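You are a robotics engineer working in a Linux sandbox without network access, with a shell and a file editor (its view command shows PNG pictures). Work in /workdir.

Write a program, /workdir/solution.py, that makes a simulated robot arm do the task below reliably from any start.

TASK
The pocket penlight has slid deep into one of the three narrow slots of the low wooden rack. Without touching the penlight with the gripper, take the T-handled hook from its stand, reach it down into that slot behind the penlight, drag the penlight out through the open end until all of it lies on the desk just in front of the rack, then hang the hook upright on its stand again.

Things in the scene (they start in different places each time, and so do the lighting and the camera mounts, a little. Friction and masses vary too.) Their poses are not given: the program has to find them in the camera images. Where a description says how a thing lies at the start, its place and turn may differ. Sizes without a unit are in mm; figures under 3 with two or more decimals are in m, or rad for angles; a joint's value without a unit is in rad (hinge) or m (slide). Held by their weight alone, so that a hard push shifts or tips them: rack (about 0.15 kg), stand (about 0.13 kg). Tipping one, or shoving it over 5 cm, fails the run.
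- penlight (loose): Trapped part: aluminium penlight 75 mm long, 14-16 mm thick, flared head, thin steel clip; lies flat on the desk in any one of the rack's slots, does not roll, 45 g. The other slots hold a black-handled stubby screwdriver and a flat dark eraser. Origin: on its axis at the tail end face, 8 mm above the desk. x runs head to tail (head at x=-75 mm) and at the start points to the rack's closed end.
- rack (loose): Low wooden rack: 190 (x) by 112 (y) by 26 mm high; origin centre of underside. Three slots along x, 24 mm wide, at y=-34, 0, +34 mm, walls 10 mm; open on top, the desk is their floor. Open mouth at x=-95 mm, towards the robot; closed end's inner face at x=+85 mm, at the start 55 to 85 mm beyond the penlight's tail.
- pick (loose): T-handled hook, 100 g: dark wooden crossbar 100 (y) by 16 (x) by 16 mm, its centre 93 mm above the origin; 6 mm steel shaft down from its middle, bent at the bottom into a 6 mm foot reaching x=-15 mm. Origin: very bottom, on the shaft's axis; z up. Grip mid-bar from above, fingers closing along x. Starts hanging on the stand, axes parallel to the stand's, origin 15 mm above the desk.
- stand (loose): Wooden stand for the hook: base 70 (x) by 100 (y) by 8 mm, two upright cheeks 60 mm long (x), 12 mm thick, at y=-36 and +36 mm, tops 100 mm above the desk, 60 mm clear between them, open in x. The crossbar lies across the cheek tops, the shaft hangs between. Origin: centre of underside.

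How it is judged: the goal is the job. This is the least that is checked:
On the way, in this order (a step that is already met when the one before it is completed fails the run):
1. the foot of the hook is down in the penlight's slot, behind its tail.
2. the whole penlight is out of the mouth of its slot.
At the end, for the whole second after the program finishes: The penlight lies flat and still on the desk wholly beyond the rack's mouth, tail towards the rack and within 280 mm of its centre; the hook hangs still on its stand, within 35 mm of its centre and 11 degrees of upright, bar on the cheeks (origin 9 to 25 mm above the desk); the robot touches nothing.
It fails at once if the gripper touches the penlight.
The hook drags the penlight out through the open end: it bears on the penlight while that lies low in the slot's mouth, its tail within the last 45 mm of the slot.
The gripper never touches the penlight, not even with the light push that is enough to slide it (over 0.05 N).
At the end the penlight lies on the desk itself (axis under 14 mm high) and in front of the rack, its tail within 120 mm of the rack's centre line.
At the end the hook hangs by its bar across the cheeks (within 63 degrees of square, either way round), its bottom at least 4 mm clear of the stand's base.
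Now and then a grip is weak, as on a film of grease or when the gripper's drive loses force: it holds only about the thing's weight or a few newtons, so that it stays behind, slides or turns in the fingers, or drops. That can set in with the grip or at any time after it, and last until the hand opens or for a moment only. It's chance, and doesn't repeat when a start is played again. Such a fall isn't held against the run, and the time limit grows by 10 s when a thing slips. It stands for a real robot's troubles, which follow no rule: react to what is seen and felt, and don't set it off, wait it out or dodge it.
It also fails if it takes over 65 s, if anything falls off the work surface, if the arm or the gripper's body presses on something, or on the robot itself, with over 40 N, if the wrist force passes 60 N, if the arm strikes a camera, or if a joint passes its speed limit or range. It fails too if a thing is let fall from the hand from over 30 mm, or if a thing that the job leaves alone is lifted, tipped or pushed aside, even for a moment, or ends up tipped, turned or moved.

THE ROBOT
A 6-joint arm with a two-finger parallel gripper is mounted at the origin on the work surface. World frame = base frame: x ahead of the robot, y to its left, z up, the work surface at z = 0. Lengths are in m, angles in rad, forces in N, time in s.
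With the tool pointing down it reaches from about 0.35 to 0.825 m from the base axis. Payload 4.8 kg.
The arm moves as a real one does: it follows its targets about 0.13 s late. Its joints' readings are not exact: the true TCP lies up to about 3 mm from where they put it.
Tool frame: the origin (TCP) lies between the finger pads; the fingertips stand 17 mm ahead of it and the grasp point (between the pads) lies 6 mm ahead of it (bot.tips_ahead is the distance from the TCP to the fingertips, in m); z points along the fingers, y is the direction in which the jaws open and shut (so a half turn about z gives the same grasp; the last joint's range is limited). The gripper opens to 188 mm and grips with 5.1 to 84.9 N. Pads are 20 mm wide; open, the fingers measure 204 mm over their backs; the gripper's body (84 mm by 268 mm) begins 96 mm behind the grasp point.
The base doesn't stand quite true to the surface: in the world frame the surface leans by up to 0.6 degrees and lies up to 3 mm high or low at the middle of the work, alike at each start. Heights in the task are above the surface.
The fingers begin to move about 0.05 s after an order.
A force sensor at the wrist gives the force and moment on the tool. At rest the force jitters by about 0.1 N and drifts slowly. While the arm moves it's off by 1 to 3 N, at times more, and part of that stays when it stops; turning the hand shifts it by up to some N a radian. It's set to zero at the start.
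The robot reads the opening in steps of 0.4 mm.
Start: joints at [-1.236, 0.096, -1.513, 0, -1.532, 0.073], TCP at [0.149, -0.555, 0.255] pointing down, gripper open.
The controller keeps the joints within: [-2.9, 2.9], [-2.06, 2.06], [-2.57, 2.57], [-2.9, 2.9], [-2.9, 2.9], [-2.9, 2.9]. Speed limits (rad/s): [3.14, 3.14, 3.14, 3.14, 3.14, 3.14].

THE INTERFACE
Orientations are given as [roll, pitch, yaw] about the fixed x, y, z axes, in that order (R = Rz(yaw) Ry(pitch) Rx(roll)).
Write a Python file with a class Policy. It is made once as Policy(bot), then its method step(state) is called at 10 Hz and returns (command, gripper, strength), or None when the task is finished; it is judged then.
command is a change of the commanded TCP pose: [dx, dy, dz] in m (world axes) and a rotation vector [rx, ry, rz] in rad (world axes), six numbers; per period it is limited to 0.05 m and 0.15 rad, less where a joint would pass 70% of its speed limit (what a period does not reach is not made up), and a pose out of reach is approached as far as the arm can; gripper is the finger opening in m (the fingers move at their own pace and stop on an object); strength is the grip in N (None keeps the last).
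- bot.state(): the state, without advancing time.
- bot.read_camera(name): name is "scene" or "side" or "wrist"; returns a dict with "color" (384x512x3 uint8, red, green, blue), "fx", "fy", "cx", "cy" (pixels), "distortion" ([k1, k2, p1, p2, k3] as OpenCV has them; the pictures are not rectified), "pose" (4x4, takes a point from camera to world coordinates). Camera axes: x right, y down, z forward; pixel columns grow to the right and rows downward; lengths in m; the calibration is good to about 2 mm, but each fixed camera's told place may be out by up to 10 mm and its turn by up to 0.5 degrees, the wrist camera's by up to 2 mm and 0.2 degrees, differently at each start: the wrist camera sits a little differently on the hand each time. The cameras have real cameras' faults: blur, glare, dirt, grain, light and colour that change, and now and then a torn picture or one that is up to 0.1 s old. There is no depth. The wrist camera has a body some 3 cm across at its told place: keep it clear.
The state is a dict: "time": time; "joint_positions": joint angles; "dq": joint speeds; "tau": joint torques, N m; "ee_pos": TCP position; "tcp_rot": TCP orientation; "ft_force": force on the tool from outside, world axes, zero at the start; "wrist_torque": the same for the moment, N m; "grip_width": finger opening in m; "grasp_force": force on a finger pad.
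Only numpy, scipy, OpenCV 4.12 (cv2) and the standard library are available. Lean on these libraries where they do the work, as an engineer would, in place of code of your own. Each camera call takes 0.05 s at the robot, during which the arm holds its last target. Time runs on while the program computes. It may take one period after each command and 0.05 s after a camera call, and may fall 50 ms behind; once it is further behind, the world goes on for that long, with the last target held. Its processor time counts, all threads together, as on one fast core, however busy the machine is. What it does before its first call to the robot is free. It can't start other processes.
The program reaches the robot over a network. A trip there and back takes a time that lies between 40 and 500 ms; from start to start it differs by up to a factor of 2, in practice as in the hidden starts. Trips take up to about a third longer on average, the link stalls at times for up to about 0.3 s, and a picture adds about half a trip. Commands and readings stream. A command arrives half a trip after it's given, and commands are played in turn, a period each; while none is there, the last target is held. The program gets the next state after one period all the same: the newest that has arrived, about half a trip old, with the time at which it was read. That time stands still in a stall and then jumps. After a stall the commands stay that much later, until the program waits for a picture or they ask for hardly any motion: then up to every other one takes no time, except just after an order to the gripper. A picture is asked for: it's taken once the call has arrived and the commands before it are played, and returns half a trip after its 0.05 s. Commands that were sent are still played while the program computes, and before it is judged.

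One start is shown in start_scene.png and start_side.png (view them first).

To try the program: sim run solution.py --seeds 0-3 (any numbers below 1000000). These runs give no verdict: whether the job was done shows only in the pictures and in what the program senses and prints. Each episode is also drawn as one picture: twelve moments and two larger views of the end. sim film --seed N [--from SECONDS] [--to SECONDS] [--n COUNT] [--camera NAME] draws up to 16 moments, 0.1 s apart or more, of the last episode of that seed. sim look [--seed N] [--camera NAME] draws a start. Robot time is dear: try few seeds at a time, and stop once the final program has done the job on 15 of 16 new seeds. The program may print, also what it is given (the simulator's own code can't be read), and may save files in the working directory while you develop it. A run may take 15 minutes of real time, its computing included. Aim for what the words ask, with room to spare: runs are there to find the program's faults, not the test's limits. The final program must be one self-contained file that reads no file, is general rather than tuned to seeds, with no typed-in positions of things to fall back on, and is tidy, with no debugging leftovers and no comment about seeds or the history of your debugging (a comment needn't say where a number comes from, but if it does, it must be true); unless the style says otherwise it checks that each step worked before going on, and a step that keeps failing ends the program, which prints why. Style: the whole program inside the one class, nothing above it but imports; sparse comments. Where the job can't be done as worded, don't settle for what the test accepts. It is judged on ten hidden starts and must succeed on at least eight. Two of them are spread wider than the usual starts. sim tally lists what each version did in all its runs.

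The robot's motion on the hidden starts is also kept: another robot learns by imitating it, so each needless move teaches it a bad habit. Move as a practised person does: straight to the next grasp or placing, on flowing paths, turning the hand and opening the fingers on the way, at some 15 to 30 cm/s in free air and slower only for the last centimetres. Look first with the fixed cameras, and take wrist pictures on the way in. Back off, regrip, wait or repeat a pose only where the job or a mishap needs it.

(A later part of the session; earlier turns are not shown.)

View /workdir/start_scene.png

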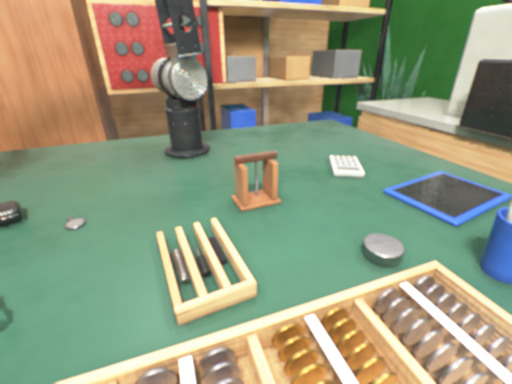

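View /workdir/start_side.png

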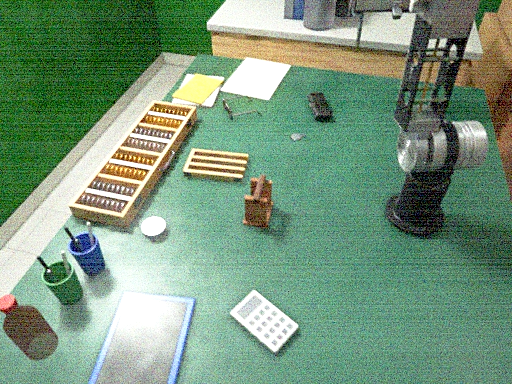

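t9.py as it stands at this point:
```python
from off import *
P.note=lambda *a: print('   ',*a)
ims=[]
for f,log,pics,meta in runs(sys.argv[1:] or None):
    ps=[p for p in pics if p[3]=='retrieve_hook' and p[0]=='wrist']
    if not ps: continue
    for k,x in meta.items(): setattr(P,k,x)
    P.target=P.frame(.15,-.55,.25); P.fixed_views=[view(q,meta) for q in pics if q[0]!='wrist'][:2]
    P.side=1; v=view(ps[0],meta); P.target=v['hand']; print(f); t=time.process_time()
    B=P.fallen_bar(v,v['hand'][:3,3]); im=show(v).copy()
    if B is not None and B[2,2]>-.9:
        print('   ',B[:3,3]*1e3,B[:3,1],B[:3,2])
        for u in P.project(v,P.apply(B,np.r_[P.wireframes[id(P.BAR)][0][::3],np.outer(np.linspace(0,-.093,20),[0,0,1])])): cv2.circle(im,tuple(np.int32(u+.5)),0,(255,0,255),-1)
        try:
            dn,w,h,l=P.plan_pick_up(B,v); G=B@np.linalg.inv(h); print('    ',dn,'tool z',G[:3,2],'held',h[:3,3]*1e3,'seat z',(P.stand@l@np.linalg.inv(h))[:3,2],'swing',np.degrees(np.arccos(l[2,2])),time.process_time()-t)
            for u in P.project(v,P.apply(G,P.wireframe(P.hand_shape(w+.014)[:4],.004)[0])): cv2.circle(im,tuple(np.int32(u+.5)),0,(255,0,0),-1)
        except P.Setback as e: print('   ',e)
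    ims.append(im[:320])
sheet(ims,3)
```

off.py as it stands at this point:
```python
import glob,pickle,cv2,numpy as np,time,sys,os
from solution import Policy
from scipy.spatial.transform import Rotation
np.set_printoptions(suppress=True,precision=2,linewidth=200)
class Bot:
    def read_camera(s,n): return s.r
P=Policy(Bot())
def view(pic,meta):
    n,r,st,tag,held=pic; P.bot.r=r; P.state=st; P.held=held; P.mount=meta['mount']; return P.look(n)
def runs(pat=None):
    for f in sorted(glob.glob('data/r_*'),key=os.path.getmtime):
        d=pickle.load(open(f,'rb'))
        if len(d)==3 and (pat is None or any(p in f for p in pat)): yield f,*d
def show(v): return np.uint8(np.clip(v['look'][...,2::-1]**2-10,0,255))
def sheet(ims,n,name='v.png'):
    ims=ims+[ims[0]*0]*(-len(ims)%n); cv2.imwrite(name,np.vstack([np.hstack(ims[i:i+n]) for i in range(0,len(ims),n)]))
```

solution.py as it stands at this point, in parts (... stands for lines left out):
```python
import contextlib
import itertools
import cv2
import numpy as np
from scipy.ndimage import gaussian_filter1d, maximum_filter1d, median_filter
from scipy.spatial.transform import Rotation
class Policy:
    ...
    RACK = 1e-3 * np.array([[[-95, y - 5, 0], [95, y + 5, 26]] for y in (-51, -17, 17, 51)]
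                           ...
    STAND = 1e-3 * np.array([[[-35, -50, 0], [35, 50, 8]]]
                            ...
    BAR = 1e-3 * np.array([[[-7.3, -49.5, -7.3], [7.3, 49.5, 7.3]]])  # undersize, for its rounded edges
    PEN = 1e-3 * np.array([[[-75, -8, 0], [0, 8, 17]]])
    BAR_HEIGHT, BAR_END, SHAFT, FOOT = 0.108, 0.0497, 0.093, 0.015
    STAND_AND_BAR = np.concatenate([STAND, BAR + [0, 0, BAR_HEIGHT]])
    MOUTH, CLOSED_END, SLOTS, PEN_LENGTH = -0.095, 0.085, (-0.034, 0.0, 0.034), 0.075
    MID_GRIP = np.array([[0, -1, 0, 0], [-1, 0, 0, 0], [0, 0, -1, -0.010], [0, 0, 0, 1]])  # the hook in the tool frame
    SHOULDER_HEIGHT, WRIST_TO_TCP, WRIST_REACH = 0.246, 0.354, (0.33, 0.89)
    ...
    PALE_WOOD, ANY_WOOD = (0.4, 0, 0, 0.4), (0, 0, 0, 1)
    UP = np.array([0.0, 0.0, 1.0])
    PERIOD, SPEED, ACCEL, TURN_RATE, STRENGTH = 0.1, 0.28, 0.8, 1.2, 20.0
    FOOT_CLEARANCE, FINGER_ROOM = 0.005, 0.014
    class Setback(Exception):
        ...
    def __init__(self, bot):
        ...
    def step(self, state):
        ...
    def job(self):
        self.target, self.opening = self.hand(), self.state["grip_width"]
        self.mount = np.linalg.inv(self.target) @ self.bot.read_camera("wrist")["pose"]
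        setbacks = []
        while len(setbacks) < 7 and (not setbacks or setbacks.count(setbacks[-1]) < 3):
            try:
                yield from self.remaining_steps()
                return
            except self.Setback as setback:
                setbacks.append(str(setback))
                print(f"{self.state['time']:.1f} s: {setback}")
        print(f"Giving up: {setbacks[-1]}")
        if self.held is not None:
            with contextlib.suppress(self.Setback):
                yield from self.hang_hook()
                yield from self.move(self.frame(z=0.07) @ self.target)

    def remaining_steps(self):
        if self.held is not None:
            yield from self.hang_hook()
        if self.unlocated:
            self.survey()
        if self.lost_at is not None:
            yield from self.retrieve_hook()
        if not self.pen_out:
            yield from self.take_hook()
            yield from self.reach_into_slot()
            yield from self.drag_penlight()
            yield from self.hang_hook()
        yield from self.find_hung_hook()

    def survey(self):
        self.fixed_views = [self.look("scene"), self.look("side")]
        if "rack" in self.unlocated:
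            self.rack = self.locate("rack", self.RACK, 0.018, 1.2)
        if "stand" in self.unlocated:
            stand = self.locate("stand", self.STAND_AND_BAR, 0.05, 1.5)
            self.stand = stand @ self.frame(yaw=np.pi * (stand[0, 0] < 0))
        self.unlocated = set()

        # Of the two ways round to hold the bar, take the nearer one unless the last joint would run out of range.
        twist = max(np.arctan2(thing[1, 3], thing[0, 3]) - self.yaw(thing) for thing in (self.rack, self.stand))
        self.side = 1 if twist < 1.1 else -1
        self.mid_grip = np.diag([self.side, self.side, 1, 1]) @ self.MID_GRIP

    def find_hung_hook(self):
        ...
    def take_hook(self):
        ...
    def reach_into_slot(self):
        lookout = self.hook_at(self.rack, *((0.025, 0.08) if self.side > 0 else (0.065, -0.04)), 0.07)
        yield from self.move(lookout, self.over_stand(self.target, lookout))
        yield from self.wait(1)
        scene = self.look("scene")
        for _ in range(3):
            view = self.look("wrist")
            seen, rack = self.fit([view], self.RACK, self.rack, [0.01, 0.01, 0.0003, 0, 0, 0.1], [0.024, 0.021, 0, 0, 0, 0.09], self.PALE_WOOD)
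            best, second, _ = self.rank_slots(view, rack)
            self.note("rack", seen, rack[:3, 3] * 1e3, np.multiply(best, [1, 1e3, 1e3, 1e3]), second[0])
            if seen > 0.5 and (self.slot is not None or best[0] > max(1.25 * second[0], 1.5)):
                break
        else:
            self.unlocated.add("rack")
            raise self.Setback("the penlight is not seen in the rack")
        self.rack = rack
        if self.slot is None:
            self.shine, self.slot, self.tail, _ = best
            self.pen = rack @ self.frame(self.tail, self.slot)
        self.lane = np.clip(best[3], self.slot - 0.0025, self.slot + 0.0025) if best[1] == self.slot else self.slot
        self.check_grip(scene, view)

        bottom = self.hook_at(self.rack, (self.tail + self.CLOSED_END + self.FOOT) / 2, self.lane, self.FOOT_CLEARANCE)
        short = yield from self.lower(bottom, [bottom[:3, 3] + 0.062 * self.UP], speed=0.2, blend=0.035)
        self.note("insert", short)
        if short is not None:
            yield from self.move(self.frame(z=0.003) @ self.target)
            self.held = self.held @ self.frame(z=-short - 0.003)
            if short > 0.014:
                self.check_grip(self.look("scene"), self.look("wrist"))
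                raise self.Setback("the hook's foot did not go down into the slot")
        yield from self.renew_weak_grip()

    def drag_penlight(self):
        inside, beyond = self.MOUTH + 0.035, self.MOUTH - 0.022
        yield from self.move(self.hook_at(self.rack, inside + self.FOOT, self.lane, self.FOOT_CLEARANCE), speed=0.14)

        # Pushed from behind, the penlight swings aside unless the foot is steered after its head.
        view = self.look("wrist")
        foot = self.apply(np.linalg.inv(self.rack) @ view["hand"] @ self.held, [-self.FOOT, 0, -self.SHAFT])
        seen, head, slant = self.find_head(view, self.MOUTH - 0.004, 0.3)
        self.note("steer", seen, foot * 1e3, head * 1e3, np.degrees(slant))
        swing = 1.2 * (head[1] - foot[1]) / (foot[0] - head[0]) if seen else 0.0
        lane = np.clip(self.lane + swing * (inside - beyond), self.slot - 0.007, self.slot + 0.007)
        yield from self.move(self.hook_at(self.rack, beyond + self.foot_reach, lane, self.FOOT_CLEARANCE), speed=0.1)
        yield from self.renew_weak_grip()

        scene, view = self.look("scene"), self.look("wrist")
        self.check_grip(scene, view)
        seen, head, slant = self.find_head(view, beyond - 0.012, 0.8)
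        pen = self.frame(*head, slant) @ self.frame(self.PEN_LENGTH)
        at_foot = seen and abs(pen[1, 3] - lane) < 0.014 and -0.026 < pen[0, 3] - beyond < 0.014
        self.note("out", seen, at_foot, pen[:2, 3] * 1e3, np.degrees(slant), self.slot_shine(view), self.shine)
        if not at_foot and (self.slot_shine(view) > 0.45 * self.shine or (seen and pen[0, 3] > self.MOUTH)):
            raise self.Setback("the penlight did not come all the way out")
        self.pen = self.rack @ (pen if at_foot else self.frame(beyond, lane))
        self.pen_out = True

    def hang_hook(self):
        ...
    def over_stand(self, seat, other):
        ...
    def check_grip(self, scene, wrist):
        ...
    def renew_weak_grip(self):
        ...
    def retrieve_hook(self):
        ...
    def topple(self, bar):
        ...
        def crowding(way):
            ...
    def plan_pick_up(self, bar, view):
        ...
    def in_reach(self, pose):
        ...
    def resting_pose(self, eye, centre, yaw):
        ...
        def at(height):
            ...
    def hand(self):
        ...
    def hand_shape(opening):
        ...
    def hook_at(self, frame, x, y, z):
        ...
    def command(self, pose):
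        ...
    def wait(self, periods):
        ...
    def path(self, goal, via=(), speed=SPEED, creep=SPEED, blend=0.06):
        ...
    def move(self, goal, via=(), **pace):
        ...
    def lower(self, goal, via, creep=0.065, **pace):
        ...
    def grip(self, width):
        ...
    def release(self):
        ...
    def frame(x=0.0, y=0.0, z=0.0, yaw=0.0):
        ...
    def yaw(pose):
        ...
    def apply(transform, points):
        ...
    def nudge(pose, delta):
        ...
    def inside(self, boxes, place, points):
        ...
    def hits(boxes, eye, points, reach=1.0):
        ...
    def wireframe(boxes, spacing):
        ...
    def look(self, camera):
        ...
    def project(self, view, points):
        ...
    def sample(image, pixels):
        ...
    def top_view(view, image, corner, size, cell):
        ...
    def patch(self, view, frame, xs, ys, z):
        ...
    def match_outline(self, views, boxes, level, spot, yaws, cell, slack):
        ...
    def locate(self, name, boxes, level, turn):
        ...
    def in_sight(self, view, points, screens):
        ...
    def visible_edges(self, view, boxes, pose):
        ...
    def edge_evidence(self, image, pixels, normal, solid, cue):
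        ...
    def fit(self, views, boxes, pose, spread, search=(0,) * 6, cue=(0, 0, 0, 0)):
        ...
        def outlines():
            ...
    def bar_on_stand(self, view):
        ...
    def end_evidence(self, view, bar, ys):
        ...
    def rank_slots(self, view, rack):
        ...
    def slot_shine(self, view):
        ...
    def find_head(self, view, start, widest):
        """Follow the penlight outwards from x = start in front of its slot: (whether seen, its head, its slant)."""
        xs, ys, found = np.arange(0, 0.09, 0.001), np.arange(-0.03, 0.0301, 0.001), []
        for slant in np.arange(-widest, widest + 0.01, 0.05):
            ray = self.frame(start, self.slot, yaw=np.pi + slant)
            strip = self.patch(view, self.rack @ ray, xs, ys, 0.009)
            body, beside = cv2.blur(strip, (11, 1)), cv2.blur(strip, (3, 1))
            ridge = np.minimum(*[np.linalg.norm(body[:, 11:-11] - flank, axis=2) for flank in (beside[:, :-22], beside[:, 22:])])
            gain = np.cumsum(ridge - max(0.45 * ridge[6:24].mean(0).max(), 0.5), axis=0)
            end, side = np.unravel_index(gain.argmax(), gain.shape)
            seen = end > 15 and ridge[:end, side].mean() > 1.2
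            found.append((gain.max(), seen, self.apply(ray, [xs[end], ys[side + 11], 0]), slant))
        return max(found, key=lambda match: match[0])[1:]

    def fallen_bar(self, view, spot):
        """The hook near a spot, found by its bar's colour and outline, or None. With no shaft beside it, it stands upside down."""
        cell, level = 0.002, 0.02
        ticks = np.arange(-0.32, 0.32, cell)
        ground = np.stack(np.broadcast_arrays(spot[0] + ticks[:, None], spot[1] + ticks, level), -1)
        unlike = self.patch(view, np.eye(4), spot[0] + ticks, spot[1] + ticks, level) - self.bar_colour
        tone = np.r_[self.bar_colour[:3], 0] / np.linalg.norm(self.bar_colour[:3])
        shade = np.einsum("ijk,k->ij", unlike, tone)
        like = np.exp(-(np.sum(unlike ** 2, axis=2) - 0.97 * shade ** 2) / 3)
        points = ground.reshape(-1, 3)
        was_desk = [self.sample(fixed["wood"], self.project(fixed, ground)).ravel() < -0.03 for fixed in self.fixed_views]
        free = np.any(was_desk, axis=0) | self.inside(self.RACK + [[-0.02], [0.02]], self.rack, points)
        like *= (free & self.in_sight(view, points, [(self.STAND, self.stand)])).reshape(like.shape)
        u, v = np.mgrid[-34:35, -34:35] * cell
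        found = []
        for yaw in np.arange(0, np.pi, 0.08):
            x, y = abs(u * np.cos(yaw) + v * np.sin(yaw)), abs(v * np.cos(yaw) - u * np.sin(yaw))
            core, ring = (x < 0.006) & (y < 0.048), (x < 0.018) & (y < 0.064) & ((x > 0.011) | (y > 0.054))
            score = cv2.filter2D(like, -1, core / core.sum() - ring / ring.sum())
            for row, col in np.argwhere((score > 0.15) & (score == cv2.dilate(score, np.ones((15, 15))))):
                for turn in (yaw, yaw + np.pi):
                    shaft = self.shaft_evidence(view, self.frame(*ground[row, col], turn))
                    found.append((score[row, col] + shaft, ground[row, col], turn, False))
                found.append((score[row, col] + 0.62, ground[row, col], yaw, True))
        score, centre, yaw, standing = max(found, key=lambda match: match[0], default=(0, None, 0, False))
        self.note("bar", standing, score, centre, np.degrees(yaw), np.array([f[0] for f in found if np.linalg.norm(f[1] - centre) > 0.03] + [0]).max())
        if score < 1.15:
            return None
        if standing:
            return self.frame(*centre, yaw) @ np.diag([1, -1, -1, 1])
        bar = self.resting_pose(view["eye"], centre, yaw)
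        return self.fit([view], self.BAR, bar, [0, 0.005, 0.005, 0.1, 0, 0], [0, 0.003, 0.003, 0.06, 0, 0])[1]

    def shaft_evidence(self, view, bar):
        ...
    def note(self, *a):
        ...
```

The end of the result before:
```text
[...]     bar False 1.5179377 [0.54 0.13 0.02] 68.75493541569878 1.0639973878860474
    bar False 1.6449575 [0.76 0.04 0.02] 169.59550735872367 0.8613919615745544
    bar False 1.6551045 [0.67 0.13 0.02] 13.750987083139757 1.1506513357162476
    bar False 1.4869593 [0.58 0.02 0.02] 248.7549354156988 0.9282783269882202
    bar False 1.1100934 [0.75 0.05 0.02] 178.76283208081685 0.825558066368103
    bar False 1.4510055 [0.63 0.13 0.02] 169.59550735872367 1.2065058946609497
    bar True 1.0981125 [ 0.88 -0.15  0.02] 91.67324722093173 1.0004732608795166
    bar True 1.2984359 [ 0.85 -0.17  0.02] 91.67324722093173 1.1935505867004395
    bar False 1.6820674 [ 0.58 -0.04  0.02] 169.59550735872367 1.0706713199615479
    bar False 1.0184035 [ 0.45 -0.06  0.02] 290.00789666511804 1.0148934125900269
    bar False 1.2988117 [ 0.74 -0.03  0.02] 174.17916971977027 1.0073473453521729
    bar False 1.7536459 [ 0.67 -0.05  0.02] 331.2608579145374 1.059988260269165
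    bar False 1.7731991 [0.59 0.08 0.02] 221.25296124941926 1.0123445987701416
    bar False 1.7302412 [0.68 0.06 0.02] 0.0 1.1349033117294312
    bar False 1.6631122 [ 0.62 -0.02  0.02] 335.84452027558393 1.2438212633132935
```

```bash
cd /workdir; python3 - <<'E'
s=open('solution.py').read()
a='''        was_desk = [self.sample(fixed["wood"], self.project(fixed, ground)).ravel() < -0.03 for fixed in self.fixed_views]
'''
assert a in s
s=s.replace(a,'''        was_desk = [(self.sample(fixed["wood"], self.project(fixed, ground)).ravel() < -0.03) & self.in_sight(fixed, points, [])
                    for fixed in self.fixed_views]
''').replace("if score < 1.15:","if score < 1.1:")
open('solution.py','w').write(s)
E
python3 t9.py | grep -E " bar|cannot"
sed 's/if twist < 1.1 else/if twist < -9 else/' solution.py | cat - wrap.py > devf.py; sim run devf.py --seeds 11,14,33 | grep -vE "drawn|printed"
```

```text
    bar False 1.5873973 [ 0.75 -0.02  0.02] 180.0 0.9282680749893188
    bar False 1.5179377 [0.54 0.13 0.02] 68.75493541569878 1.0639973878860474
    bar False 1.6449575 [0.76 0.04 0.02] 169.59550735872367 0.8613919615745544
    bar False 1.6551045 [0.67 0.13 0.02] 13.750987083139757 1.1506513357162476
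    bar False 1.4869593 [0.58 0.02 0.02] 248.7549354156988 0.9282783269882202
    bar False 1.1100934 [0.75 0.05 0.02] 178.76283208081685 0.825558066368103
    bar False 1.4510055 [0.63 0.13 0.02] 169.59550735872367 1.2065058946609497
    bar False 1.0004733 [ 0.73 -0.02  0.02] 132.92620847035099 0.9926946759223938
    bar True 1.1922767 [ 0.69 -0.01  0.02] 0.0 1.038311243057251
    bar False 1.6820674 [ 0.58 -0.04  0.02] 169.59550735872367 1.0706713199615479
    bar False 1.0184035 [ 0.45 -0.06  0.02] 290.00789666511804 1.0148934125900269
    bar False 1.2988117 [ 0.74 -0.03  0.02] 174.17916971977027 1.0073473453521729
    bar False 1.7536459 [ 0.67 -0.05  0.02] 331.2608579145374 1.0463062524795532
    bar False 1.7731991 [0.59 0.08 0.02] 221.25296124941926 1.0123445987701416
    bar False 1.7302412 [0.68 0.06 0.02] 0.0 1.1349033117294312
    bar False 1.6631122 [ 0.62 -0.02  0.02] 335.84452027558393 1.2438212633132935
seed 11: ran (18.36 s, 0.71 s of it while the program computed)
  peaks (forces smoothed over 0.04 s; joint_speed as a share of its limit): {'wrist_N': 4.07, 'joint_speed': 0.27}
    data/r_404684810.pkl
      4.7 stand 0.4 1.24 0.64 [462.07 344.82  -0.27] [10.86  2.5 ] 0.75
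      8.9 rack 0.9 [530.29 -95.73  -0.3 ] [10.06 34.   20.   33.77] 1.8
      8.9 grip 0.82 0.7 0.65 [0.   3.84 1.01] -2.04
      8.9 seat [-0.59  0.   -6.49] 1.04 0.82
      10.7 insert None
      11.7 steer True [-54.59  31.44   3.78] [-122.82   49.83    0.  ] 2.86
      12.6 grip 0.83 0.68 0.74 [ 0.   -3.36 -1.34] -0.58
      12.6 seat [ 0.04  0.   -6.49] 0.62 0.75
      12.6 out True True [-111.12   51.13] -2.86 1.15 10.06
      15.8 hang None
      16.8 stand 0.41 1.03 0.64 [462.05 345.18  -0.62] [-0.05 -3.  ] -0.11
seed 14: ran (17.94 s, 0.66 s of it while the program computed)
  peaks (forces smoothed over 0.04 s; joint_speed as a share of its limit): {'wrist_N': 3.66, 'joint_speed': 0.39}
    data/r_404685610.pkl
      4.7 stand 0.47 0.98 0.59 [572.61 251.4   -0.32] [-7.18  2.  ] 0.18
      8.5 rack 0.98 [ 640.18 -109.12   -0.35] [ 3.72  0.   29.   -1.53] 1.01
      8.5 grip 0.84 0.73 0.73 [0.   2.43 0.12] -1.22
      8.5 seat [-0.7   0.   -6.49] 2.08 0.69
      10.2 insert None
      11.2 steer True [-51.95   4.33   2.72] [-129.71    2.44    0.  ] 8.59
      12.1 grip 0.83 0.85 0.86 [ 0.    2.09 -4.79] -0.23
      12.1 seat [ 0.55  0.   -6.49] 2.08 0.78
      12.1 out True True [-121.74    7.76] 5.73 2.59 3.72
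      15.4 hang None
      16.4 stand 0.49 1.11 0.64 [572.73 251.26  -0.71] [ 1.22 -2.03] 0.37
seed 33: ran (17.11 s, 0.71 s of it while the program computed)
  peaks (forces smoothed over 0.04 s; joint_speed as a share of its limit): {'wrist_N': 3.89, 'joint_speed': 0.22}
    data/r_404891194.pkl
      4.7 stand 0.35 1.28 0.72 [592.66 281.35  -0.31] [-6.54 -2.5 ] -0.26
      8.3 rack 0.92 [637.16  -9.91  -0.3 ] [10.72  0.   13.    1.3 ] 1.73
      8.3 grip 0.88 0.84 0.81 [0.   0.99 1.21] -0.42
      8.3 seat [-0.59  0.   -6.44] 1.67 0.71
      10.0 insert None
      11.0 steer True [-54.37  -3.04   3.04] [-131.71    6.64    0.  ] -2.86
      11.8 grip 0.89 0.77 0.68 [ 0.   -0.79 -1.77] -2.53
      11.8 seat [ 0.41  0.   -6.44] 1.04 0.75
      11.8 out True True [-120.26    5.44] 2.86 0.2 10.72
      14.6 hang None
      15.6 stand 0.35 1.19 0.73 [592.6  281.27  -0.54] [-0.93 -1.55] 0.98
3 run
```

```bash
cd /workdir; python3 - <<'E'
from off import *
ims=[]
for f,log,pics,meta in runs(['404684810','404685610']):
    for p in [p for p in pics if p[0]=='wrist'][2:5]:
        ims.append(cv2.resize(p[1]['color'][60:320,60:460,::-1],None,fx=1.5,fy=1.5,interpolation=cv2.INTER_CUBIC))
pl=np.full((390,1800,3),255,np.uint8)
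for f,log,pics,meta in runs(['r_49998663','404891194']):
  if '4048' in f:
    t=np.array([l[0]['time'] for l in log]); x=np.array([l[0]['ee_pos'] for l in log]); v=np.linalg.norm(np.diff(x,axis=0),axis=1)/np.maximum(np.diff(t),1e-3)
    cv2.polylines(pl,[np.int32(np.c_[t[1:]*100,380-v*1000])],0,(255,0,0),2); cv2.polylines(pl,[np.int32(np.c_[t*100,380-x[:,2]*1000])],0,(0,0,255),1)
sheet(ims,3); cv2.imwrite('v.png',np.vstack([cv2.imread('v.png'),pl]))
E
```

View /workdir/v.png

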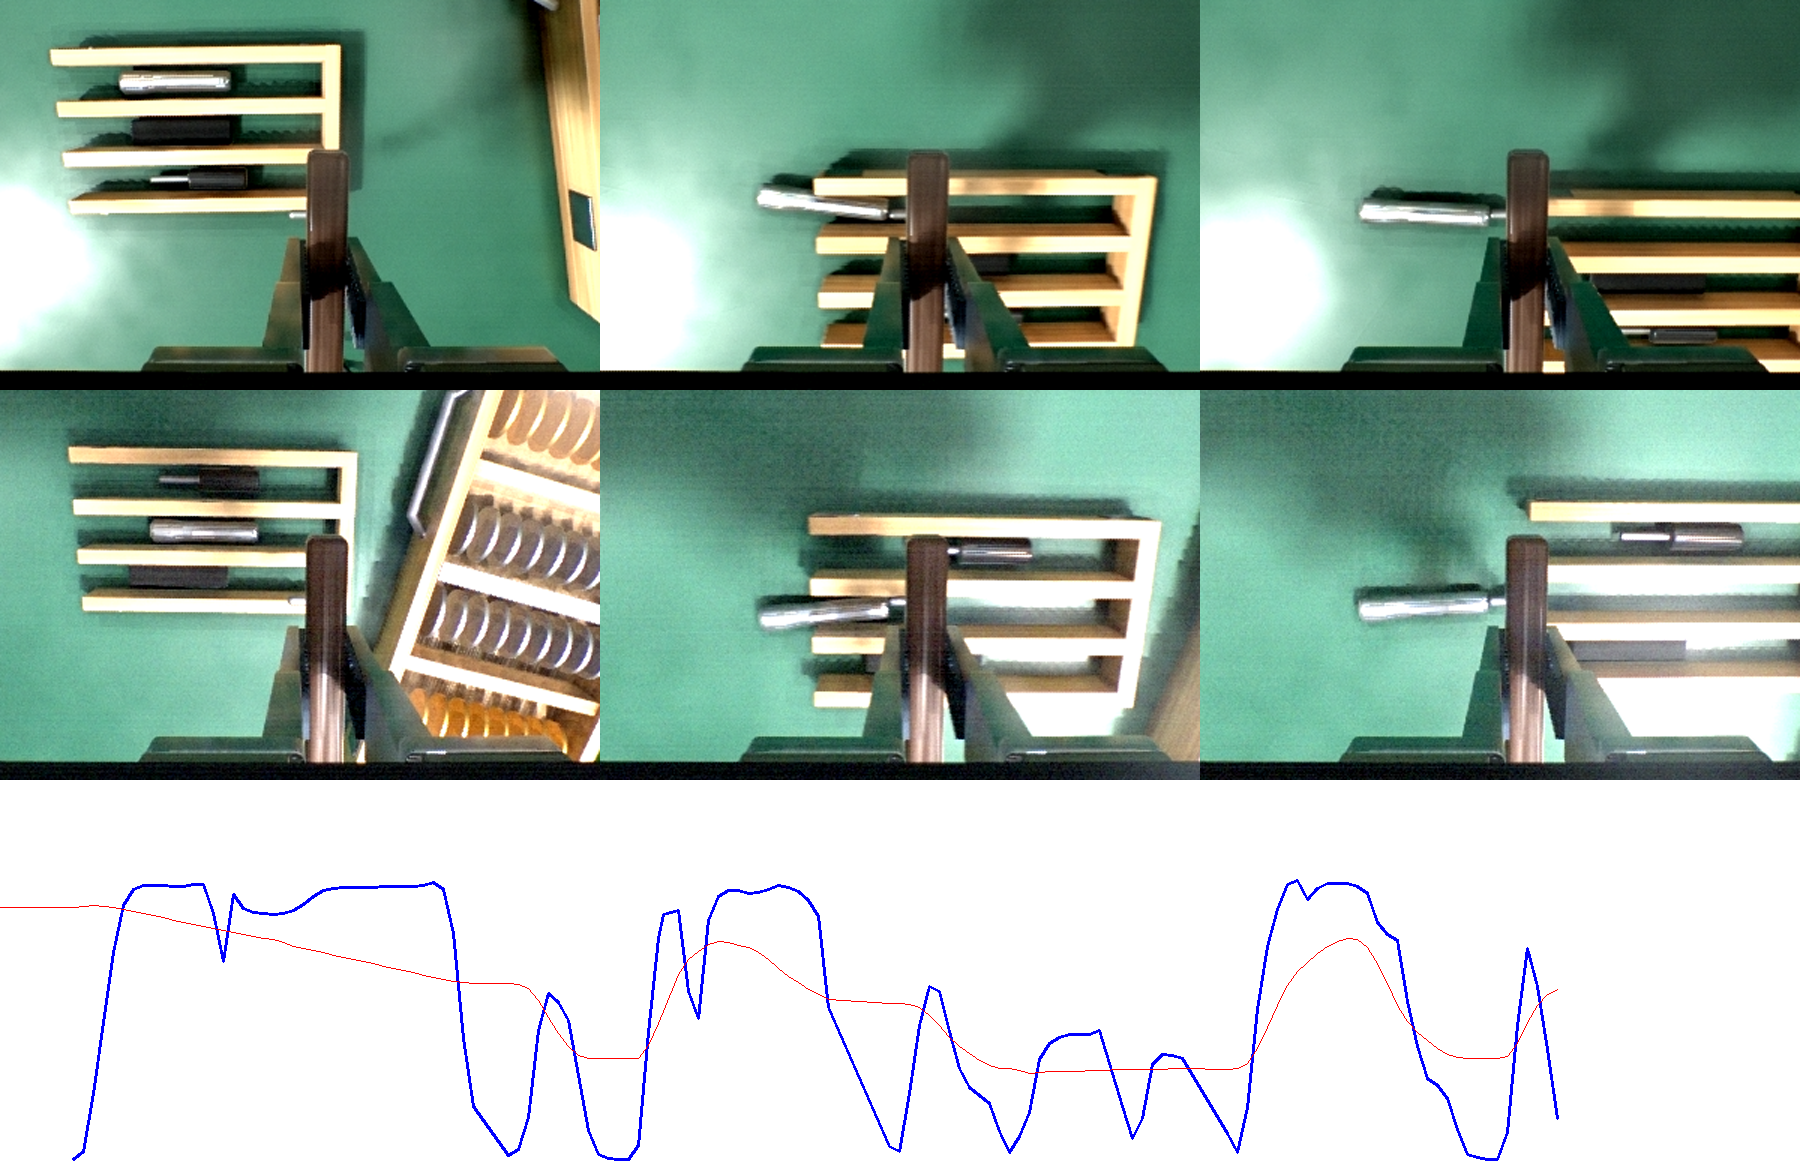

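```bash
cd /workdir; python3 - <<'E'
s=open('solution.py').read()
a='''            ridge = np.minimum(*[np.linalg.norm(body[:, 11:-11] - flank, axis=2) for flank in (beside[:, :-22], beside[:, 22:])])
            gain'''
assert a in s
s=s.replace(a,'''            rises = [body[:, 11:-11] - flank for flank in (beside[:, :-22], beside[:, 22:])]
            ridge = np.minimum(*[np.maximum(rise[..., 0], 0) + 0.2 * np.linalg.norm(rise, axis=2) for rise in rises])
            gain''').replace("mean() > 1.2","mean() > 1.0")
open('solution.py','w').write(s)
E
cat > t13.py <<'E'
from off import *
ims=[]
for f,log,pics,meta in list(runs())[8:]:
    for k,x in meta.items(): setattr(P,k,x)
    ps=[p for p in pics if p[3]=='drag_penlight' and p[0]=='wrist'][:2]
    if len(ps)<2 or '703455173' in f: continue
    for p,a in zip(ps,((-.099,.3),(-.129,.8))):
        v=view(p,meta); seen,h,sl=P.find_head(v,*a)
        im=np.ascontiguousarray(show({'look':P.patch(v,P.rack,np.arange(-.22,-.06,.00075),P.slot+np.arange(-.045,.045,.00075),.009)}).transpose(1,0,2))
        c=lambda q:(int((q[0]+.22)/.00075),int((q[1]-P.slot+.045)/.00075))
        cv2.line(im,c(h),c((P.frame(*h,sl)@P.frame(.075))[:3,3]),(255,0,0) if seen else (0,0,255),1); ims.append(im)
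sheet(ims,8)
E
python3 t13.py
```

View /workdir/v.png

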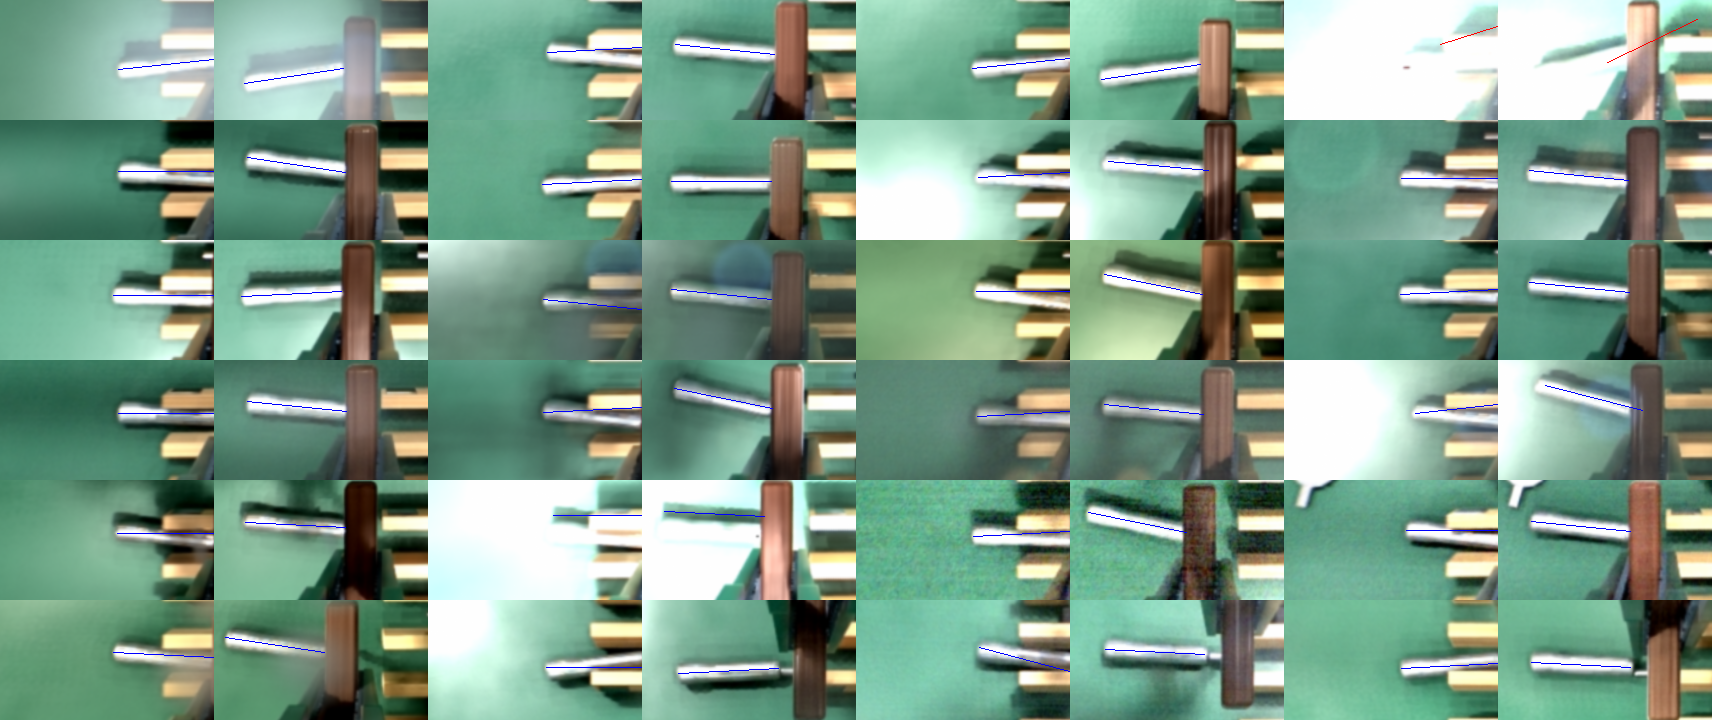

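```bash
cd /workdir; python3 - <<'E'
s=open('solution.py').read()
a=s.index("            rises = [body"); b=s.index("            gain = np.cumsum")
s=s[:a]+"            ridge = np.maximum(body[:, 11:-11] - np.maximum(beside[:, :-22], beside[:, 22:]), 0)\n"+s[b:]
s=s.replace("strip = self.patch(view, self.rack @ ray, xs, ys, 0.009)\n","strip = self.patch(view, self.rack @ ray, xs, ys, 0.009)[..., 0]\n").replace("mean() > 1.0","mean() > 0.8").replace(".max(), 0.5), axis=0)",".max(), 0.4), axis=0)")
open('noted.py','w').write(s)
s=s[:s.index("\n    def note(")]
s=''.join(l for l in s.splitlines(True) if 'self.note(' not in l)
s=s.replace("seen, head, slant = self.find_head(view, self.MOUTH","seen, head, _ = self.find_head(view, self.MOUTH")
s=s.replace('''                yield from self.remaining_steps()
                return
''','''                yield from self.remaining_steps()
                print("Done: the penlight is out and the hook hangs on its stand.")
                return
''')
open('solution.py','w').write(s)
E
python3 t13.py; awk 'length>130{print FILENAME": "FNR": "length}' solution.py; wc -l solution.py; sed -n 1,330p solution.py
```

View /workdir/v.png

```text
solution.py: 103: 144
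solution.py: 134: 143
solution.py: 201: 140
solution.py: 205: 147
solution.py: 206: 144
solution.py: 271: 140
solution.py: 300: 149
solution.py: 308: 131
solution.py: 332: 139
solution.py: 610: 137
solution.py: 652: 140
solution.py: 699: 131
736 solution.py
import contextlib
import itertools

import cv2
import numpy as np
from scipy.ndimage import gaussian_filter1d, maximum_filter1d, median_filter
from scipy.spatial.transform import Rotation


class Policy:
    # Shapes are lists of boxes (low corner, high corner). The hook's frame is at the centre of its bar.
    RACK = 1e-3 * np.array([[[-95, y - 5, 0], [95, y + 5, 26]] for y in (-51, -17, 17, 51)]
                           + [[[85, -56, 0], [95, 56, 26]]])
    STAND = 1e-3 * np.array([[[-35, -50, 0], [35, 50, 8]]]
                            + [[[-30, y - 6, 0], [30, y + 6, 100]] for y in (-36, 36)])
    BAR = 1e-3 * np.array([[[-7.3, -49.5, -7.3], [7.3, 49.5, 7.3]]])  # undersize, for its rounded edges
    PEN = 1e-3 * np.array([[[-75, -8, 0], [0, 8, 17]]])
    BAR_HEIGHT, BAR_END, SHAFT, FOOT = 0.108, 0.0497, 0.093, 0.015
    STAND_AND_BAR = np.concatenate([STAND, BAR + [0, 0, BAR_HEIGHT]])
    MOUTH, CLOSED_END, SLOTS, PEN_LENGTH = -0.095, 0.085, (-0.034, 0.0, 0.034), 0.075

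    MID_GRIP = np.array([[0, -1, 0, 0], [-1, 0, 0, 0], [0, 0, -1, -0.010], [0, 0, 0, 1]])  # the hook in the tool frame
    SHOULDER_HEIGHT, WRIST_TO_TCP, WRIST_REACH = 0.246, 0.354, (0.33, 0.89)

    # What rises on stepping from the desk onto a thing, as weights on (red, green, blue, woodiness).
    PALE_WOOD, ANY_WOOD = (0.4, 0, 0, 0.4), (0, 0, 0, 1)

    UP = np.array([0.0, 0.0, 1.0])
    PERIOD, SPEED, ACCEL, TURN_RATE, STRENGTH = 0.1, 0.28, 0.8, 1.2, 20.0
    FOOT_CLEARANCE, FINGER_ROOM = 0.005, 0.014

    class Setback(Exception):
        """A step did not work and has to be tried again."""

    def __init__(self, bot):
        cv2.setNumThreads(1)
        self.bot = bot
        self.wireframes = {id(boxes): self.wireframe(boxes, spacing) for boxes, spacing in
                           ((self.RACK, 0.006), (self.STAND, 0.004), (self.BAR, 0.002))}
        self.unlocated = {"rack", "stand"}
        self.slot = self.pen = self.held = self.lost_at = self.bar_colour = None
        self.pen_out, self.foot_reach, self.failed_grips = False, self.FOOT, []
        self.script = self.job()

    def step(self, state):
        self.state = state
        return next(self.script, None)

    # The job

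    def job(self):
        self.target, self.opening = self.hand(), self.state["grip_width"]
        self.mount = np.linalg.inv(self.target) @ self.bot.read_camera("wrist")["pose"]
        setbacks = []
        while len(setbacks) < 7 and (not setbacks or setbacks.count(setbacks[-1]) < 3):
            try:
                yield from self.remaining_steps()
                print("Done: the penlight is out and the hook hangs on its stand.")
                return
            except self.Setback as setback:
                setbacks.append(str(setback))
                print(f"{self.state['time']:.1f} s: {setback}")
        print(f"Giving up: {setbacks[-1]}")
        if self.held is not None:
            with contextlib.suppress(self.Setback):
                yield from self.hang_hook()
                yield from self.move(self.frame(z=0.07) @ self.target)

    def remaining_steps(self):
        if self.held is not None:
            yield from self.hang_hook()
        if self.unlocated:
            self.survey()
        if self.lost_at is not None:
            yield from self.retrieve_hook()
        if not self.pen_out:
            yield from self.take_hook()
            yield from self.reach_into_slot()
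            yield from self.drag_penlight()
            yield from self.hang_hook()
        yield from self.find_hung_hook()

    def survey(self):
        self.fixed_views = [self.look("scene"), self.look("side")]
        if "rack" in self.unlocated:
            self.rack = self.locate("rack", self.RACK, 0.018, 1.2)
        if "stand" in self.unlocated:
            stand = self.locate("stand", self.STAND_AND_BAR, 0.05, 1.5)
            self.stand = stand @ self.frame(yaw=np.pi * (stand[0, 0] < 0))
        self.unlocated = set()

        # Of the two ways round to hold the bar, take the nearer one unless the last joint would run out of range.
        twist = max(np.arctan2(thing[1, 3], thing[0, 3]) - self.yaw(thing) for thing in (self.rack, self.stand))
        self.side = 1 if twist < 1.1 else -1
        self.mid_grip = np.diag([self.side, self.side, 1, 1]) @ self.MID_GRIP

    def find_hung_hook(self):
        self.opening = 0.05
        yield from self.move(self.stand @ self.frame(z=self.BAR_HEIGHT + 0.075) @ np.linalg.inv(self.mid_grip))
        yield from self.wait(2)
        for _ in range(3):
            view = self.look("wrist")
            seen, stand = self.fit([view], self.STAND, self.stand, [0.01, 0.01, 0.0005, 0, 0, 0.1], [0.021, 0.021, 0, 0, 0, 0.2], self.ANY_WOOD)
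            if seen < 0.4:
                continue
            self.stand = stand
            seen, bar = self.bar_on_stand(view)
            if seen:
                top = self.patch(view, bar, np.linspace(-0.004, 0.004, 5), np.linspace(-0.04, 0.04, 41), 0.008)
                self.bar_colour = np.median(top, axis=(0, 1))
                return bar
        if self.bar_colour is None:
            self.unlocated.add("stand")
        else:
            self.lost_at = self.stand[:3, 3]
        raise self.Setback("the hook is not seen on its stand")

    def take_hook(self):
        bar = yield from self.find_hung_hook()
        yield from self.move(bar @ np.linalg.inv(self.mid_grip), speed=0.18)
        yield from self.wait(1)
        yield from self.grip(0.016)
        self.target[2, 3] = self.hand()[2, 3]  # the commanded and the measured height differ a little
        self.held, self.lean = self.mid_grip.copy(), np.eye(4)
        self.held[[0, 2], 3] = (np.linalg.inv(self.hand()) @ bar)[[0, 2], 3]

    def reach_into_slot(self):
        lookout = self.hook_at(self.rack, *((0.025, 0.08) if self.side > 0 else (0.065, -0.04)), 0.07)
        yield from self.move(lookout, self.over_stand(self.target, lookout))
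        yield from self.wait(1)
        scene = self.look("scene")
        for _ in range(3):
            view = self.look("wrist")
            seen, rack = self.fit([view], self.RACK, self.rack, [0.01, 0.01, 0.0003, 0, 0, 0.1], [0.024, 0.021, 0, 0, 0, 0.09], self.PALE_WOOD)
            best, second, _ = self.rank_slots(view, rack)
            if seen > 0.5 and (self.slot is not None or best[0] > max(1.25 * second[0], 1.5)):
                break
        else:
            self.unlocated.add("rack")
            raise self.Setback("the penlight is not seen in the rack")
        self.rack = rack
        if self.slot is None:
            self.shine, self.slot, self.tail, _ = best
            self.pen = rack @ self.frame(self.tail, self.slot)
        self.lane = np.clip(best[3], self.slot - 0.0025, self.slot + 0.0025) if best[1] == self.slot else self.slot
        self.check_grip(scene, view)

        bottom = self.hook_at(self.rack, (self.tail + self.CLOSED_END + self.FOOT) / 2, self.lane, self.FOOT_CLEARANCE)
        short = yield from self.lower(bottom, [bottom[:3, 3] + 0.062 * self.UP], speed=0.2, blend=0.035)
        if short is not None:
            yield from self.move(self.frame(z=0.003) @ self.target)
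            self.held = self.held @ self.frame(z=-short - 0.003)
            if short > 0.014:
                self.check_grip(self.look("scene"), self.look("wrist"))
                raise self.Setback("the hook's foot did not go down into the slot")
        yield from self.renew_weak_grip()

    def drag_penlight(self):
        inside, beyond = self.MOUTH + 0.035, self.MOUTH - 0.022
        yield from self.move(self.hook_at(self.rack, inside + self.FOOT, self.lane, self.FOOT_CLEARANCE), speed=0.14)

        # Pushed from behind, the penlight swings aside unless the foot is steered after its head.
        view = self.look("wrist")
        foot = self.apply(np.linalg.inv(self.rack) @ view["hand"] @ self.held, [-self.FOOT, 0, -self.SHAFT])
        seen, head, _ = self.find_head(view, self.MOUTH - 0.004, 0.3)
        swing = 1.2 * (head[1] - foot[1]) / (foot[0] - head[0]) if seen else 0.0
        lane = np.clip(self.lane + swing * (inside - beyond), self.slot - 0.007, self.slot + 0.007)
        yield from self.move(self.hook_at(self.rack, beyond + self.foot_reach, lane, self.FOOT_CLEARANCE), speed=0.1)
        yield from self.renew_weak_grip()

        scene, view = self.look("scene"), self.look("wrist")
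        self.check_grip(scene, view)
        seen, head, slant = self.find_head(view, beyond - 0.012, 0.8)
        pen = self.frame(*head, slant) @ self.frame(self.PEN_LENGTH)
        at_foot = seen and abs(pen[1, 3] - lane) < 0.014 and -0.026 < pen[0, 3] - beyond < 0.014
        if not at_foot and (self.slot_shine(view) > 0.45 * self.shine or (seen and pen[0, 3] > self.MOUTH)):
            raise self.Setback("the penlight did not come all the way out")
        self.pen = self.rack @ (pen if at_foot else self.frame(beyond, lane))
        self.pen_out = True

    def hang_hook(self):
        seat = self.stand @ self.frame(z=self.BAR_HEIGHT + 0.0005) @ self.lean @ np.linalg.inv(self.held)
        rise = self.target[:3, 3] + 0.005 * self.rack[:3, 0]
        rise[2] = max(rise[2], seat[2, 3] + 0.065)
        short = yield from self.lower(seat, [rise, *self.over_stand(seat, self.target)[::-1]])
        if short is not None and short > 0.03:
            yield from self.move(self.frame(z=0.03) @ self.target)
            raise self.Setback("the hook did not go down onto its stand")
        yield from self.release()

    def over_stand(self, seat, other):
        """Via points from the hook's seat towards another pose that keep its foot clear of the cheeks."""
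        clear, heading = seat[:3, 3] + 0.118 * self.UP, (other - seat)[:3, 3] * [1, 1, 0]
        return [clear, clear + min(0.5, 0.11 / (np.linalg.norm(heading) + 1e-6)) * heading]

    # Slips

    def check_grip(self, scene, wrist):
        """Update the hook's place in the fingers: slide and tilt from the scene camera, the rest from the wrist's."""
        hand, slipped = wrist["hand"], False
        seen, rack = self.fit([scene], self.RACK, self.rack, [0.007, 0.007, 0.007, 0, 0, 0], [0.015, 0.015, 0.015, 0, 0, 0], self.PALE_WOOD)
        if seen > 0.4:
            hand = self.frame(*(rack - self.rack)[:3, 3]) @ hand
            scene = {**scene, "screens": [(self.hand_shape(self.state["grip_width"]), hand)]}
            still, _ = self.fit([scene], self.BAR, hand @ self.held, [0, 0.005, 0.0005, 0.005, 0, 0], [0, 0.009, 0.003, 0.06, 0, 0], self.ANY_WOOD)
            moved, bar = self.fit([scene], self.BAR, hand @ self.held, [0, 0.005, 0.01, 0.1, 0, 0], [0, 0.009, 0.03, 0.42, 0, 0], self.ANY_WOOD)
            change = np.linalg.inv(hand @ self.held) @ bar
            tilt = np.arcsin(change[2, 1])
            slipped = moved > max(0.5, still + 0.1) and (abs(change[2, 3]) > 0.006 or abs(tilt) > 0.08)
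            if slipped:
                self.held = self.nudge(self.held, [0, 0, change[2, 3], tilt, 0, 0])
        shifts = np.linspace(-1, 1, 49) * (0.012 if slipped else 0.005)
        end = self.end_evidence(wrist, wrist["hand"] @ self.held, shifts - self.side * self.BAR_END)
        if end.max() > 0.4:
            self.held = self.held @ self.frame(y=shifts[end.argmax()] * (1.0 if slipped else 0.6))

    def renew_weak_grip(self):
        """With the hook's foot at the desk, a grip that has lost its force can be taken again on the spot."""
        if self.state["grasp_force"] < 0.5 * self.STRENGTH:
            print(f"{self.state['time']:.1f} s: the grip is weak, taking it again")
            yield from self.wait(2)
            self.opening = self.gripped + 0.006
            yield from self.wait(1)
            yield from self.grip(self.gripped)

    def retrieve_hook(self):
        """Find the hook where it fell, pick it up by its bar's ends or its shaft, and hang it up."""
        self.opening = 0.188
        x, y, _ = self.lost_at
        lookout = self.frame(x, y, 0.25, np.arctan2(y, x)) @ np.linalg.inv(self.mid_grip)
        yield from self.move(lookout, [np.r_[self.target[:2, 3], 0.25]] if self.target[2, 3] < 0.16 else [])
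        yield from self.wait(4)
        overview = self.look("wrist")
        bar = self.fallen_bar(overview, self.lost_at)
        if bar is None:
            self.lost_at = None
            return
        if bar[2, 2] < -0.9:
            yield from self.topple(bar)
            raise self.Setback("the hook stood on its bar and had to be laid down")
        choice, width, held, self.lean = self.plan_pick_up(bar, overview)
        self.opening = width + self.FINGER_ROOM
        back = bar @ np.linalg.inv(held) @ self.frame(z=-0.07)
        yield from self.move(back, [np.r_[back[:2, 3], 0.18]])
        yield from self.wait(3)
        seen, closer = self.fit([self.look("wrist")], self.BAR, bar, [0, 0.005, 0.005, 0.05, 0, 0], [0, 0.006, 0.006, 0.06, 0, 0])
        if seen < 0.45:
            raise self.Setback("the fallen hook is not seen clearly")
        bar = closer
        short = yield from self.lower(bar @ np.linalg.inv(held), [], speed=0.035)
        try:
            if short is not None:
                yield from self.move(self.frame(z=0.001) @ self.target)
                if short > 0.006:
                    raise self.Setback("something is in the way of the fallen hook")
            yield from self.grip(width)
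        except self.Setback:
            self.failed_grips.append(choice)
            yield from self.move(back)
            raise
        self.held, self.lost_at = np.linalg.inv(self.hand()) @ bar, None
        self.held[1, 3] = 0.0
        self.foot_reach = 0.003  # the foot may now point either way
        yield from self.hang_hook()
        yield from self.move(self.frame(z=0.05) @ self.target @ self.frame(z=-0.04), [self.apply(self.target, [0, 0, -0.04])])

    def topple(self, bar):
        """Tip an upside-down hook over, away from the rack and the stand or else towards the robot."""
        def crowding(way):
            landing = bar[:2, 3] + 0.08 * way * bar[:2, 0]
            return np.linalg.norm(landing) - 3 * sum(min(np.linalg.norm(landing - thing[:2, 3]), 0.14) for thing in (self.rack, self.stand))

        push = min((1, -1), key=crowding) * bar[:3, 0]
        yaw = self.yaw(bar) + np.pi * (bar[:2, 0] @ bar[:2, 3] < 0)
        start = self.frame(*(bar[:2, 3] - 0.04 * push[:2]), 0.085, yaw) @ np.linalg.inv(self.mid_grip)
        self.opening = 0.0
        yield from self.move(start, [start[:3, 3] + 0.1 * self.UP])
        yield from self.move(self.frame(*(0.07 * push)) @ start, speed=0.08)

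    def plan_pick_up(self, bar, view):
        """Choose a grip on the fallen hook: (its place along the shaft, its width, the hook in the hand,
        a lean on the stand from which the hook swings upright)."""
        obstacles = [(self.RACK, self.rack, 0.001), (self.STAND, self.stand, 0.002), (self.BAR, bar, 0.003),
                     (np.zeros((1, 2, 3)), self.frame(*self.fixed_views[0]["eye"]), 0.07)]
        obstacles += [] if self.pen is None else [(self.PEN, self.pen, 0.005)]
        shaft = np.array([[[-0.003, -0.003, -self.SHAFT], [0.003, 0.003, 0]]])
        known = [(boxes + [[-0.003], [0.003]], place) for boxes, place in ((self.BAR, bar), (shaft, bar), (self.RACK, self.rack))]
        plans = []
        for down, width in ((0.0, 0.1), (0.028, 0.006), (0.045, 0.006)):
            shell, _ = self.wireframe(self.hand_shape(width + self.FINGER_ROOM), 0.008)
            for angle, flip in itertools.product(np.radians(np.arange(-110, 111, 10)), (1, -1)):
                grasp = self.nudge(bar, [0, 0, -down, 0, angle, 0]) @ np.diag([-flip, flip, -1, 1]) @ self.frame(z=-0.008)
                if grasp[2, 2] > (-0.88 if down else -0.7) or not self.in_reach(grasp):
                    continue
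                grasp[2, 3] -= min(self.apply(grasp, shell)[:, 2].min(), 0)
                swept = np.concatenate([self.apply(grasp @ self.frame(z=-way), shell) for way in (0, 0.02, 0.05)])
                if any(self.inside(boxes + [[-margin], [margin]], place, swept).any() for boxes, place, margin in obstacles):
                    continue
                low = swept[swept[:, 2] < 0.04]
                not_desk = self.in_sight({**view, "screens": []}, low, known) & (self.sample(view["wood"], self.project(view, low)[None])[0] > -0.03)
                turn = Rotation.from_matrix(grasp[:3, :3] @ self.target[:3, :3].T).magnitude()
                cost = 8 * not_desk.mean() + grasp[2, 2] + 0.1 * turn + 5 * down + 3 * self.failed_grips.count(down)
                held = np.linalg.inv(grasp) @ bar
                for swing, facing in itertools.product((0.35, 0.7), (1, -1)):
                    lean = self.nudge(np.diag([facing, facing, 1, 1.0]), [0, 0, 0, 0, -np.clip(angle, -swing, swing), 0])
                    seat = self.stand @ self.frame(z=self.BAR_HEIGHT) @ lean @ np.linalg.inv(held)
                    if seat[2, 2] < -0.55 and self.in_reach(seat) and (swing > 0.5 or not down):
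                        plans.append((cost + seat[2, 2] + swing - 0.3 * seat[0, 2], down, width, held, self.frame(z=0.002) @ lean))
        if not plans:
            raise self.Setback("the fallen hook cannot be reached safely")
        return min(plans, key=lambda plan: plan[0])[1:]

    def in_reach(self, pose):
        """Whether the wrist can get there, with the last joint in the half turn that the job uses."""
        wrist = self.apply(pose, [0, 0, -self.WRIST_TO_TCP])
        distance = np.linalg.norm(wrist - self.SHOULDER_HEIGHT * self.UP)
        roll = np.arctan2(wrist[1], wrist[0]) - np.arctan2(pose[0, 1], -pose[1, 1])
        return self.WRIST_REACH[0] < distance < self.WRIST_REACH[1] and np.cos(roll - self.side) > -0.05

    def resting_pose(self, eye, centre, yaw):
        """How the hook lies on the desk and the rack, given the line of sight to its bar and its shaft's direction."""
        def at(height):
            return self.frame(*(eye + (centre - eye) * (eye[2] - height) / (eye[2] - centre[2])), yaw)

        ys = np.linspace(-0.04, 0.04, 17)
        footprint = np.array([[self.RACK.min((0, 1)), self.RACK.max((0, 1))]])
        over = ys[self.inside(footprint, self.rack, self.apply(at(0.008), np.outer(ys, [0, 1, 0])))]
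        pose = at(0.008)
        if len(over):
            edge = over[abs(over).argmin()]
```

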